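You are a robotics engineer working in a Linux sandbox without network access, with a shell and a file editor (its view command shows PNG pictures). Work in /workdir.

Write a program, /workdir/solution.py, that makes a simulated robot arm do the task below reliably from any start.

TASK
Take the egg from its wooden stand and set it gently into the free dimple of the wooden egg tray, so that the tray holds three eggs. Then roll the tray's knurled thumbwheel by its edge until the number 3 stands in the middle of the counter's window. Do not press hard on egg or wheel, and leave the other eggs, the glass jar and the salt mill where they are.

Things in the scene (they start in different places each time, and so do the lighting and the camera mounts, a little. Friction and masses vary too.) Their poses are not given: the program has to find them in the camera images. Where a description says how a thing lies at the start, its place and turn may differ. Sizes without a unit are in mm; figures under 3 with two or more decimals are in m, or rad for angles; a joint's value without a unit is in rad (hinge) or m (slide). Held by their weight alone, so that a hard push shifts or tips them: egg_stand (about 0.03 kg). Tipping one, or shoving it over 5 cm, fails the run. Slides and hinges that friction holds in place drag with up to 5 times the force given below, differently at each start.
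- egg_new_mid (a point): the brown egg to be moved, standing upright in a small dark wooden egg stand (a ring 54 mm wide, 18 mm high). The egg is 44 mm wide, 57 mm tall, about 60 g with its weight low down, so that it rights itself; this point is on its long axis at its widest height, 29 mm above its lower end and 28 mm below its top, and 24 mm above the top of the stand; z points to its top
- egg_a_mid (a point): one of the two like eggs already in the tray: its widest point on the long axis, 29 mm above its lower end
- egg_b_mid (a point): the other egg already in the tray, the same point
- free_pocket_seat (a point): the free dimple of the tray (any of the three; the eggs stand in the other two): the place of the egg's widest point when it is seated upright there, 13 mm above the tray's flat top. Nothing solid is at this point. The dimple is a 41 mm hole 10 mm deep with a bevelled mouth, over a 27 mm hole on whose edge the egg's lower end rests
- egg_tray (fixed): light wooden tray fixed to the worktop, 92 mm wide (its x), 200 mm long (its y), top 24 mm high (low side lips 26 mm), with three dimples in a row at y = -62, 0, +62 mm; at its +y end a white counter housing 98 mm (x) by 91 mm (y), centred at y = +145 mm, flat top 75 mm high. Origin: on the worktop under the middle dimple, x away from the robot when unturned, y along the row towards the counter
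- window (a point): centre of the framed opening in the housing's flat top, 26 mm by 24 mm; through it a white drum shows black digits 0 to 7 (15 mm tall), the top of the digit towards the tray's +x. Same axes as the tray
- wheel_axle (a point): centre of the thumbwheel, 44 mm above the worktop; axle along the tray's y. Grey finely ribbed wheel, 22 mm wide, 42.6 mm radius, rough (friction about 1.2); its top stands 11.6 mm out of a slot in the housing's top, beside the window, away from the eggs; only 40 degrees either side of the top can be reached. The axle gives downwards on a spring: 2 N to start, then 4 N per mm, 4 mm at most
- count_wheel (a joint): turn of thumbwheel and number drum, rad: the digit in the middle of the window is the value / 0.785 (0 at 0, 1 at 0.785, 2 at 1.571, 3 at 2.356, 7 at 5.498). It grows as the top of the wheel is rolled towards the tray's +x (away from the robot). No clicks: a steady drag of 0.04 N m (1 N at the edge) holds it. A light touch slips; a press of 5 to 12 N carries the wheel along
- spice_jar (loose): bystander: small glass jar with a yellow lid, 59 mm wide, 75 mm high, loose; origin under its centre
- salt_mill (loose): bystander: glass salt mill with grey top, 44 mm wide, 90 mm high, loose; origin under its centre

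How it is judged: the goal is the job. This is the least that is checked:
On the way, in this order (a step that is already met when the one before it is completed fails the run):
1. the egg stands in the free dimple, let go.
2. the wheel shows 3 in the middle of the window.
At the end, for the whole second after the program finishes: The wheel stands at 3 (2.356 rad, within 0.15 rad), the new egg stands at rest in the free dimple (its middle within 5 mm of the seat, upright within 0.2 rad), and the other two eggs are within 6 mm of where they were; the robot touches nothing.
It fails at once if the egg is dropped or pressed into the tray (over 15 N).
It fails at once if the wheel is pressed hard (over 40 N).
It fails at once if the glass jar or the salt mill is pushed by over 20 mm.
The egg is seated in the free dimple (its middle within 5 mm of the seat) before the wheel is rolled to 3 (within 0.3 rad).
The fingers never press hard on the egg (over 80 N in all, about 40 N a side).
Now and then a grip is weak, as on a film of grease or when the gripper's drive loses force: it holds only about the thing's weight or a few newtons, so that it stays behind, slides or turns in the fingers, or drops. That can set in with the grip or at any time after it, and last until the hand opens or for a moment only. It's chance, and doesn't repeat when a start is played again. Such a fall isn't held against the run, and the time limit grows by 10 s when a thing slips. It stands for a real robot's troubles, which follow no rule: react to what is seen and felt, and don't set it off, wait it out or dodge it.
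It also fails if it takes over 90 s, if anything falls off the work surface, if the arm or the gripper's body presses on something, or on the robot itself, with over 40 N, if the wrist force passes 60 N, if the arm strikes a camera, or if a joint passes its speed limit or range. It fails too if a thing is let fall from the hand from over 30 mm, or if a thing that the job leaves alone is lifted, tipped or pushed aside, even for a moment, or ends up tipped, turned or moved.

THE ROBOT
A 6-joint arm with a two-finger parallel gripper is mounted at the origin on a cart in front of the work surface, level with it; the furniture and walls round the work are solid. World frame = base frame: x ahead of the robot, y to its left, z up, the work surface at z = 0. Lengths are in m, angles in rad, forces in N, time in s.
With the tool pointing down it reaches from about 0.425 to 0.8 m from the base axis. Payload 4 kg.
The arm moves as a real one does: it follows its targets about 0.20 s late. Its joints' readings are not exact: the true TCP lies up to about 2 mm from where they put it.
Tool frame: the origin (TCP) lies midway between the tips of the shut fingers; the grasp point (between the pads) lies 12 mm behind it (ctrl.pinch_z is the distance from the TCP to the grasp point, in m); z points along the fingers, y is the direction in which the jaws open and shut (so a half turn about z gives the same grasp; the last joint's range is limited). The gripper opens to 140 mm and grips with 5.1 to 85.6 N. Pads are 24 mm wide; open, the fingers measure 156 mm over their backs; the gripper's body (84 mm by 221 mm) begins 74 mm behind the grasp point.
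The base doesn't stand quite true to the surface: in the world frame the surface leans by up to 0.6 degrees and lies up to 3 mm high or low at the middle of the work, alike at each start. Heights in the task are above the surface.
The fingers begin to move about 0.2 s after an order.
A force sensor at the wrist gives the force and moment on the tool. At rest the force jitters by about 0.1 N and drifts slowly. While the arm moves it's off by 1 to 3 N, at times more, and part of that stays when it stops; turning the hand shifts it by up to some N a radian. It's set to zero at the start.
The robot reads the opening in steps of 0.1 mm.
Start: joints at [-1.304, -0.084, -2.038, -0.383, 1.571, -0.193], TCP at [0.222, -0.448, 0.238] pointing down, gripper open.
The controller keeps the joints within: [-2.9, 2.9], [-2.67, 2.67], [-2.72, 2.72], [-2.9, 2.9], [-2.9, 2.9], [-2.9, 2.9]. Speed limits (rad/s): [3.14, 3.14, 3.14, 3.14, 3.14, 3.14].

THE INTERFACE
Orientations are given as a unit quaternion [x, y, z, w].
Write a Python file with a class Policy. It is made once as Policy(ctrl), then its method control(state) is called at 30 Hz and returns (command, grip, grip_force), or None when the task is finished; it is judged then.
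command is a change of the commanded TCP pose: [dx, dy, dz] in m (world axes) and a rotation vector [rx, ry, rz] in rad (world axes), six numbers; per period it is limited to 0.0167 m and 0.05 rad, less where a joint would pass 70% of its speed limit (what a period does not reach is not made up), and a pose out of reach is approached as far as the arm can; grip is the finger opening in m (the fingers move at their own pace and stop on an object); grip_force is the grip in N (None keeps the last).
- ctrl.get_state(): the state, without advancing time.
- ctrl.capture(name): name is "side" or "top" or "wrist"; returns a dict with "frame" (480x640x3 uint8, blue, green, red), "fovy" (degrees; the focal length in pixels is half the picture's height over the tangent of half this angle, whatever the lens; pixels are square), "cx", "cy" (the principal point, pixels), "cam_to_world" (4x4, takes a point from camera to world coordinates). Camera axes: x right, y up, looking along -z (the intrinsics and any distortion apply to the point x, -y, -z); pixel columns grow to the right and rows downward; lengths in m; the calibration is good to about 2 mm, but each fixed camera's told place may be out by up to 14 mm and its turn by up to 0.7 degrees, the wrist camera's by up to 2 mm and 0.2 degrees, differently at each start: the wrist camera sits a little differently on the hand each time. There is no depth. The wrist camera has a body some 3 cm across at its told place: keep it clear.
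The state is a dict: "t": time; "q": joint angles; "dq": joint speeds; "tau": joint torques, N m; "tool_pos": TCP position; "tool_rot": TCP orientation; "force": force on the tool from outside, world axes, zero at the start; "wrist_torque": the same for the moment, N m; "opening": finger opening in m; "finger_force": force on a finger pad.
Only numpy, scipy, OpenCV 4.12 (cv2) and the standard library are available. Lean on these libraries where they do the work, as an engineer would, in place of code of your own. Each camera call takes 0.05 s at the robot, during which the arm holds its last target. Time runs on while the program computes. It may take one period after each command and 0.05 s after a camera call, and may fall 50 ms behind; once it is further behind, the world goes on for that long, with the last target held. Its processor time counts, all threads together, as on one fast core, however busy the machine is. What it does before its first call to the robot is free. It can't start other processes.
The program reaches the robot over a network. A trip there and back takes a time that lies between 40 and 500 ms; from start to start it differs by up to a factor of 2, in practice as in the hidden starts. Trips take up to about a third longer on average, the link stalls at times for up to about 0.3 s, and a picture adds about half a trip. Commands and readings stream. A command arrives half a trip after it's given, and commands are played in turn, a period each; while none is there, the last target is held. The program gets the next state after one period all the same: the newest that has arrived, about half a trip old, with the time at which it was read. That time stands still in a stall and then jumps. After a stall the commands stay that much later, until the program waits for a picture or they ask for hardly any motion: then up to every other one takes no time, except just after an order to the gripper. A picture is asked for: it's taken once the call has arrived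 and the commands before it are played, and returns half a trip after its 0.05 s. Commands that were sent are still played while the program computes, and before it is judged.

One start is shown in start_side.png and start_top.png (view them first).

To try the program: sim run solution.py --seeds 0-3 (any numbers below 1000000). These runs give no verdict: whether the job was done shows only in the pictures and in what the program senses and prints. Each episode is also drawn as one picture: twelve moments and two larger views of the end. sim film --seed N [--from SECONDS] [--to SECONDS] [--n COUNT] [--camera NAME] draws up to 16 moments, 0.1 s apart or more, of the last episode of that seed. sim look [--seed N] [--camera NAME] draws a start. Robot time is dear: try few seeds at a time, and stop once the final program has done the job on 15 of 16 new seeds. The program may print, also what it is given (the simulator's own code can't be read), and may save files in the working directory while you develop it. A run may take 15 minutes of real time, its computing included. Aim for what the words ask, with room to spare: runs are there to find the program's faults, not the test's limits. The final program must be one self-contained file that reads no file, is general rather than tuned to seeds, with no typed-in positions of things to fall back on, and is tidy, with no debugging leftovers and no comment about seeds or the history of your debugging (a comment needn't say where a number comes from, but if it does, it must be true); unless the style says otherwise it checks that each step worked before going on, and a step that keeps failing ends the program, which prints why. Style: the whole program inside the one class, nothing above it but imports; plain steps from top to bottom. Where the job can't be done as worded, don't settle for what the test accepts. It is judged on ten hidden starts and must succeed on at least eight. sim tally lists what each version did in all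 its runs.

View /workdir/start_side.png

View /workdir/start_top.png

```bash
cd /workdir; ls -la; sim --help; sim run --help; sim look --help; sim film --help; nproc; python3 -c "import cv2,scipy,numpy;print(cv2.__version__,scipy.__version__,numpy.__version__)"
```

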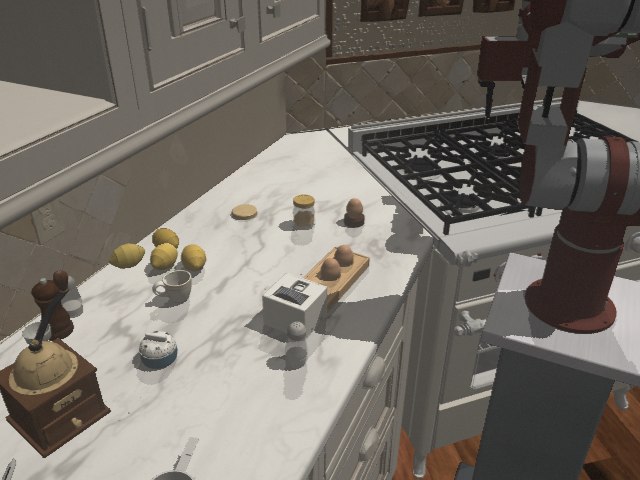

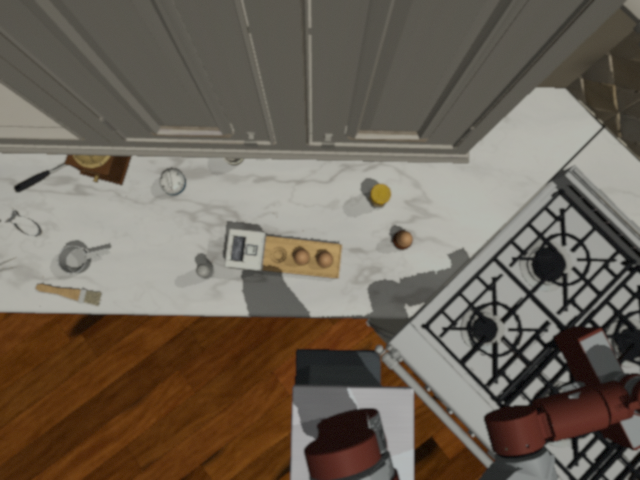

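```text
total 840
drwxr-xr-x  3 agent agent   4096 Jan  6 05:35 .
drwxr-xr-x 23 root  root    4096 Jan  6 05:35 ..
drwxr-xr-x  2 agent agent   4096 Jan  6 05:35 pics
-rw-r--r--  1 agent agent 454403 Jan  1  1970 start_side.png
-rw-r--r--  1 agent agent 390385 Jan  1  1970 start_top.png
usage: sim [-h] {run,look,film,tally} ...

positional arguments:
  {run,look,film,tally}

options:
  -h, --help            show this help message and exit
usage: sim run [-h] [--seeds SEEDS] [--film] program

positional arguments:
  program

options:
  -h, --help     show this help message and exit
  --seeds SEEDS
  --film
usage: sim look [-h] [--seed SEED] [--camera CAMERA]

options:
  -h, --help       show this help message and exit
  --seed SEED
  --camera CAMERA
usage: sim film [-h] [--seed SEED] [--from START] [--to STOP] [--n N]
                [--camera CAMERA]

options:
  -h, --help       show this help message and exit
  --seed SEED
  --from START
  --to STOP
  --n N
  --camera CAMERA
4
4.12.0 1.16.1 2.3.5
```

```bash
cd /workdir; ls -la pics; sim tally; for s in 1 2 3; do sim look --seed $s; done; sim look --seed 1 --camera wrist; ls -la pics
```

```text
total 8
drwxr-xr-x 2 agent agent 4096 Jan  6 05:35 .
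drwxr-xr-x 3 agent agent 4096 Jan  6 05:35 ..
no runs yet
picture: /workdir/pics/look_1.png
picture: /workdir/pics/look_2.png
picture: /workdir/pics/look_3.png
picture: /workdir/pics/look_4.png
total 1760
drwxr-xr-x 2 agent agent   4096 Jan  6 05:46 .
drwxr-xr-x 3 agent agent   4096 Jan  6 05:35 ..
-rw-r--r-- 1 agent agent 452450 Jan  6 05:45 look_1.png
-rw-r--r-- 1 agent agent 461752 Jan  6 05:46 look_2.png
-rw-r--r-- 1 agent agent 455871 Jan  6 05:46 look_3.png
-rw-r--r-- 1 agent agent 415365 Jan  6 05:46 look_4.png
```

```bash
cd /workdir; for s in 1 2 3 4 5 6; do sim look --seed $s --camera top; done; python3 -c "
import cv2,numpy as np
I=[cv2.imread(f'pics/look_{i}.png') for i in range(1,11)]
print([i.shape for i in I])
cv2.imwrite('m1.png',np.vstack([np.hstack(I[0:2]),np.hstack(I[2:4])]))
cv2.imwrite('m2.png',np.vstack([np.hstack(I[4:7]),np.hstack(I[7:10])]))"
```

View /workdir/m1.png

View /workdir/m2.png

```text
picture: /workdir/pics/look_5.png
picture: /workdir/pics/look_6.png
picture: /workdir/pics/look_7.png
picture: /workdir/pics/look_8.png
picture: /workdir/pics/look_9.png
picture: /workdir/pics/look_10.png
[(480, 640, 3), (480, 640, 3), (480, 640, 3), (480, 640, 3), (480, 640, 3), (480, 640, 3), (480, 640, 3), (480, 640, 3), (480, 640, 3), (480, 640, 3)]
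```

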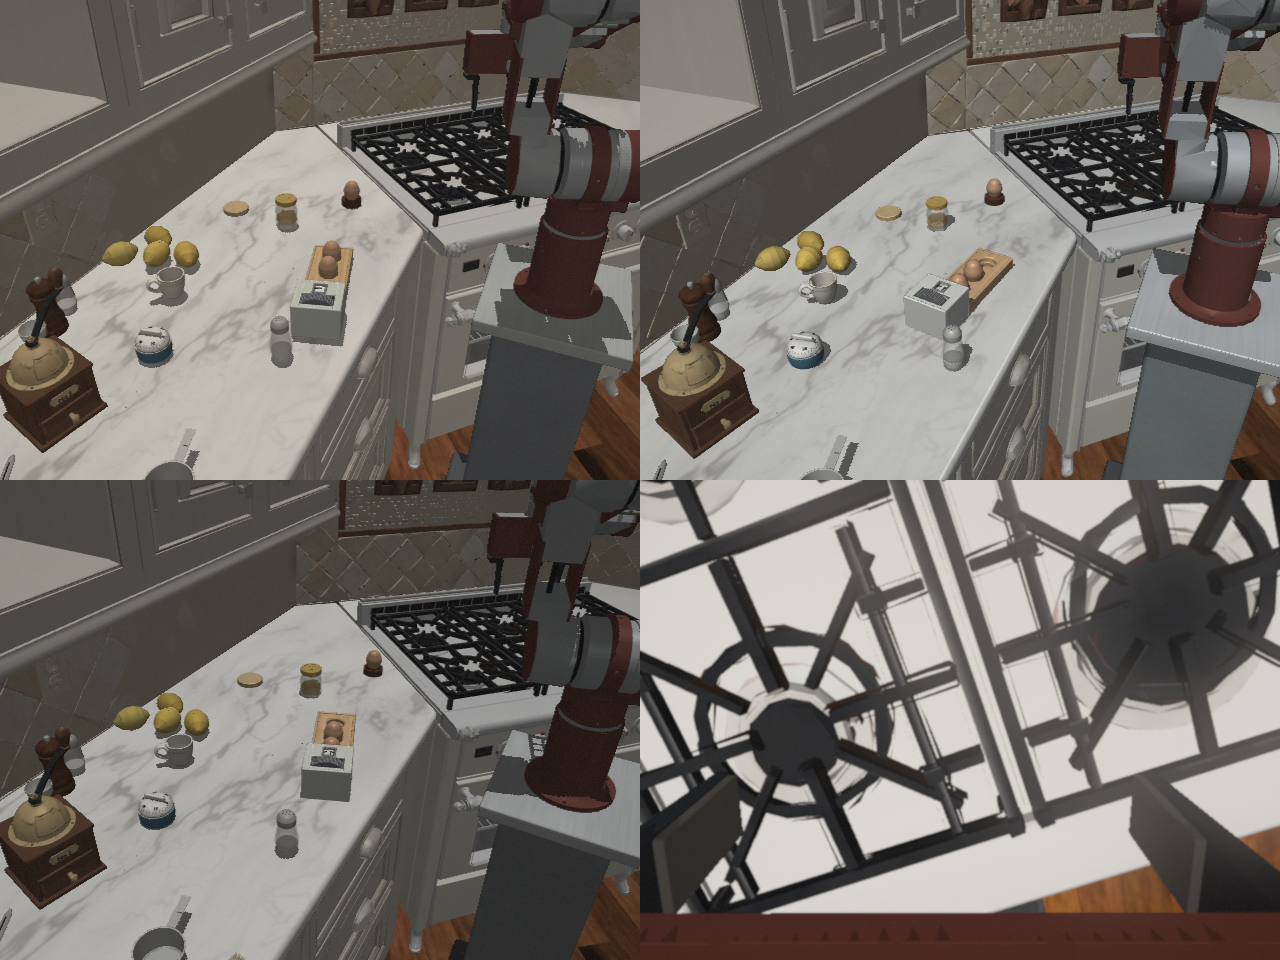

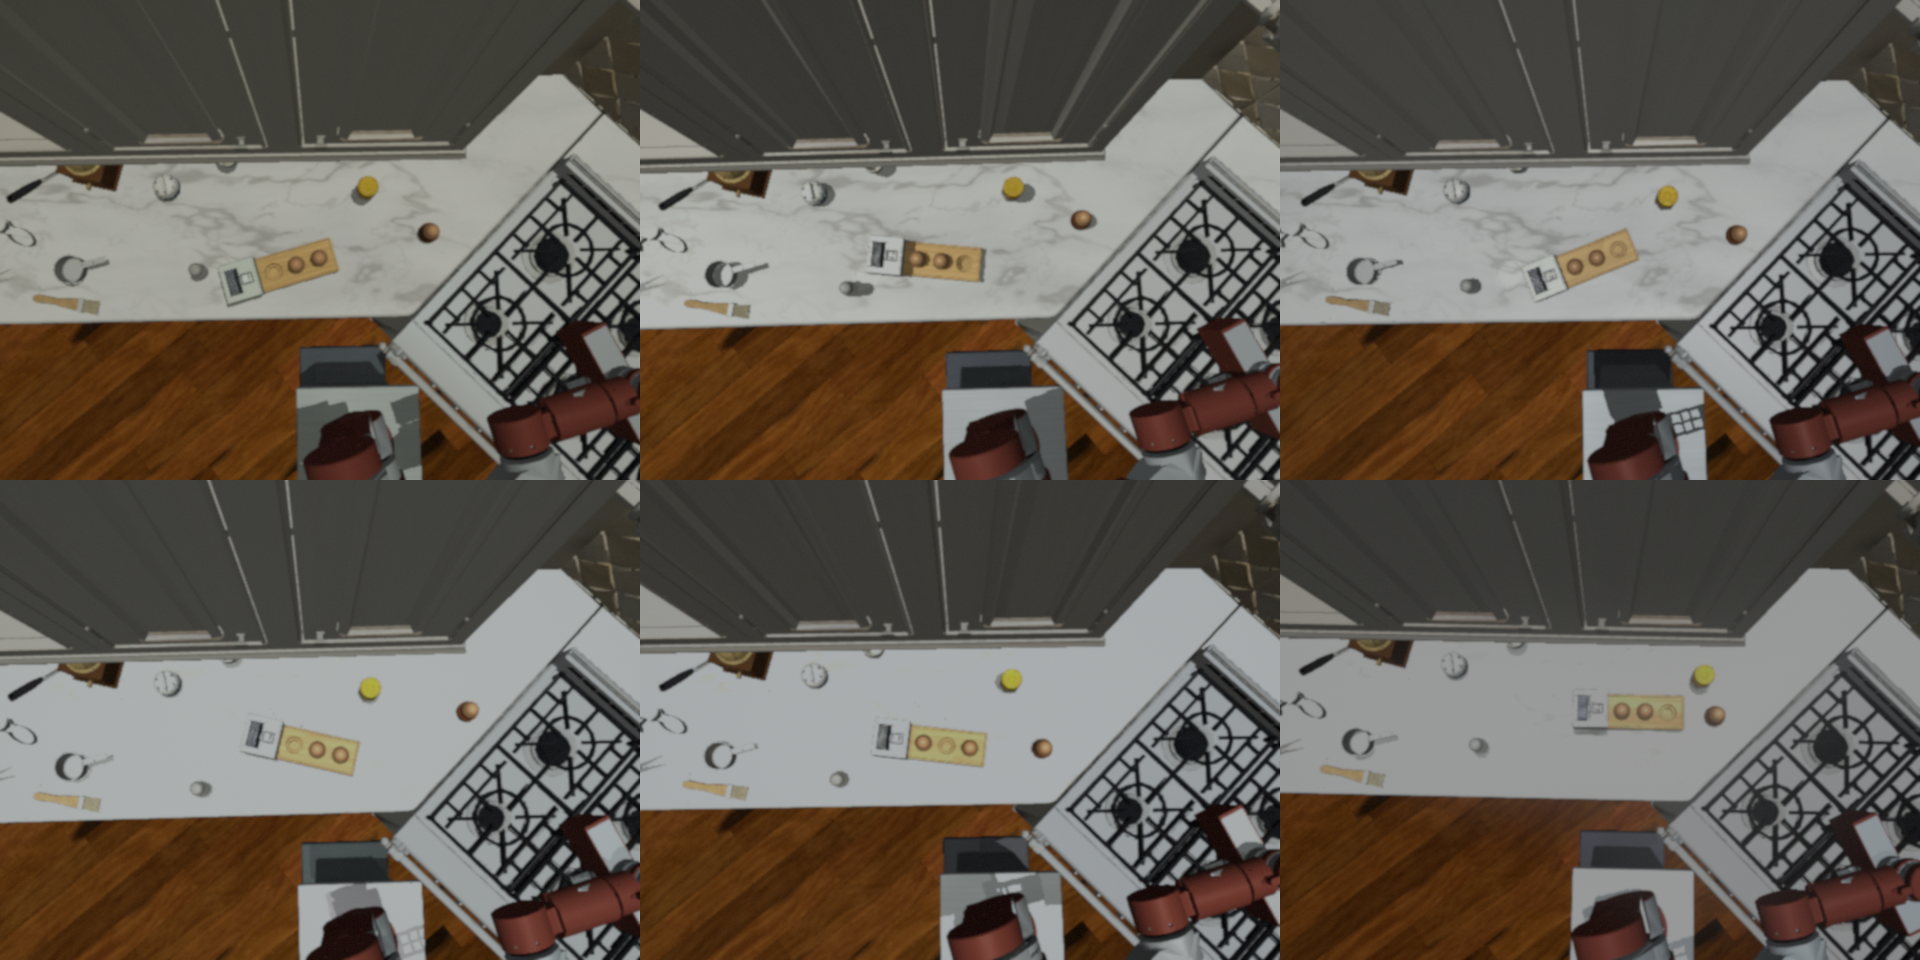

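```bash
cd /workdir; mkdir -p dev data; cat > dev/probe0.py <<'E'
import numpy as np, pickle
from scipy.spatial.transform import Rotation as R
class Policy:
    def __init__(s,c):
        s.c=c; s.n=0
    def control(s,st):
        np.set_printoptions(precision=4,suppress=True)
        print(st, s.c.pinch_z, [a for a in dir(s.c) if not a.startswith('_')])
        d={}
        for n in ['top','side','wrist']:
            d[n]=s.c.capture(n); print(n,{k:v for k,v in d[n].items() if k!='frame'}, s.c.get_state()['t'])
        T=np.eye(4);T[:3,:3]=R.from_quat(st['tool_rot']).as_matrix();T[:3,3]=st['tool_pos']
        print(T);print(np.linalg.inv(T)@d['wrist']['cam_to_world'])
        pickle.dump(d,open('/workdir/data/p0.pkl','wb'))
        return None
E
sim run dev/probe0.py --seeds 1; ls data pics
```

```text
seed 1: ran (1.89 s)
  peaks (forces smoothed over 0.04 s; joint_speed as a share of its limit): {'wrist_N': 0.08, 'joint_speed': 0.0}
  printed:
    {'t': 0.0, 'q': array([-1.3034, -0.0838, -2.0472, -0.3786,  1.5709, -0.1925]), 'dq': array([-0.0017,  0.0008, -0.0015, -0.0002,  0.0019,  0.0026]), 'tau': array([ -0.1419, -26.1148,  25.742 ,  -6.0861,   0.0088,   0.0229]), 'tool_pos': array([ 0.2207, -0.4434,  0.2326]), 'tool_rot': array([ 0.8496, -0.5273, -0.0051, -0.0048]), 'force': array([0., 0., 0.]), 'wrist_torque': array([0.0074, 0.0049, 0.0028]), 'finger_force': 0.0, 'opening': 0.140481} 0.0115 ['MotionError', 'capture', 'get_state', 'pinch_z']
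    top {'fovy': 49.7733349001246, 'cx': 321.03732596277825, 'cy': 243.29342392121296, 'cam_to_world': array([[-0.0189,  0.995 , -0.0977,  0.3829],
           [-0.9998, -0.0191, -0.0008,  0.1036],
           [-0.0027,  0.0976,  0.9952,  1.3723],
           [ 0.    ,  0.    ,  0.    ,  1.    ]])} 0.15
    side {'fovy': 44.605471053682166, 'cx': 317.6495507608148, 'cy': 234.5311650042217, 'cam_to_world': array([[-0.9168,  0.2025, -0.3441,  0.0592],
           [-0.3992, -0.488 ,  0.7762,  1.121 ],
           [-0.0107,  0.849 ,  0.5282,  0.7751],
           [ 0.    ,  0.    ,  0.    ,  1.    ]])} 0.35
    wrist {'fovy': 48.03909913695908, 'cx': 312.9071869597101, 'cy': 243.05107476247275, 'cam_to_world': array([[-0.8964,  0.4278,  0.1161,  0.2513],
           [-0.4433, -0.8626, -0.2437, -0.5171],
           [-0.0041, -0.2699,  0.9629,  0.4125],
           [ 0.    ,  0.    ,  0.    ,  1.    ]])} 0.5417
    [[ 0.4438 -0.8961 -0.0037  0.2207]
     [-0.896  -0.4438  0.0136 -0.4434]
     [-0.0138 -0.0027 -0.9999  0.2326]
     [ 0.      0.      0.      1.    ]]
    [[-0.0006  0.9665  0.2566  0.0771]
     [ 1.      0.0002  0.0015  0.0048]
     [ 0.0013  0.2566 -0.9665 -0.181 ]
     [ 0.      0.      0.      1.    ]]
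1 run
data:
p0.pkl

pics:
look_1.png
look_10.png
look_2.png
look_3.png
look_4.png
look_5.png
look_6.png
look_7.png
look_8.png
look_9.png
```

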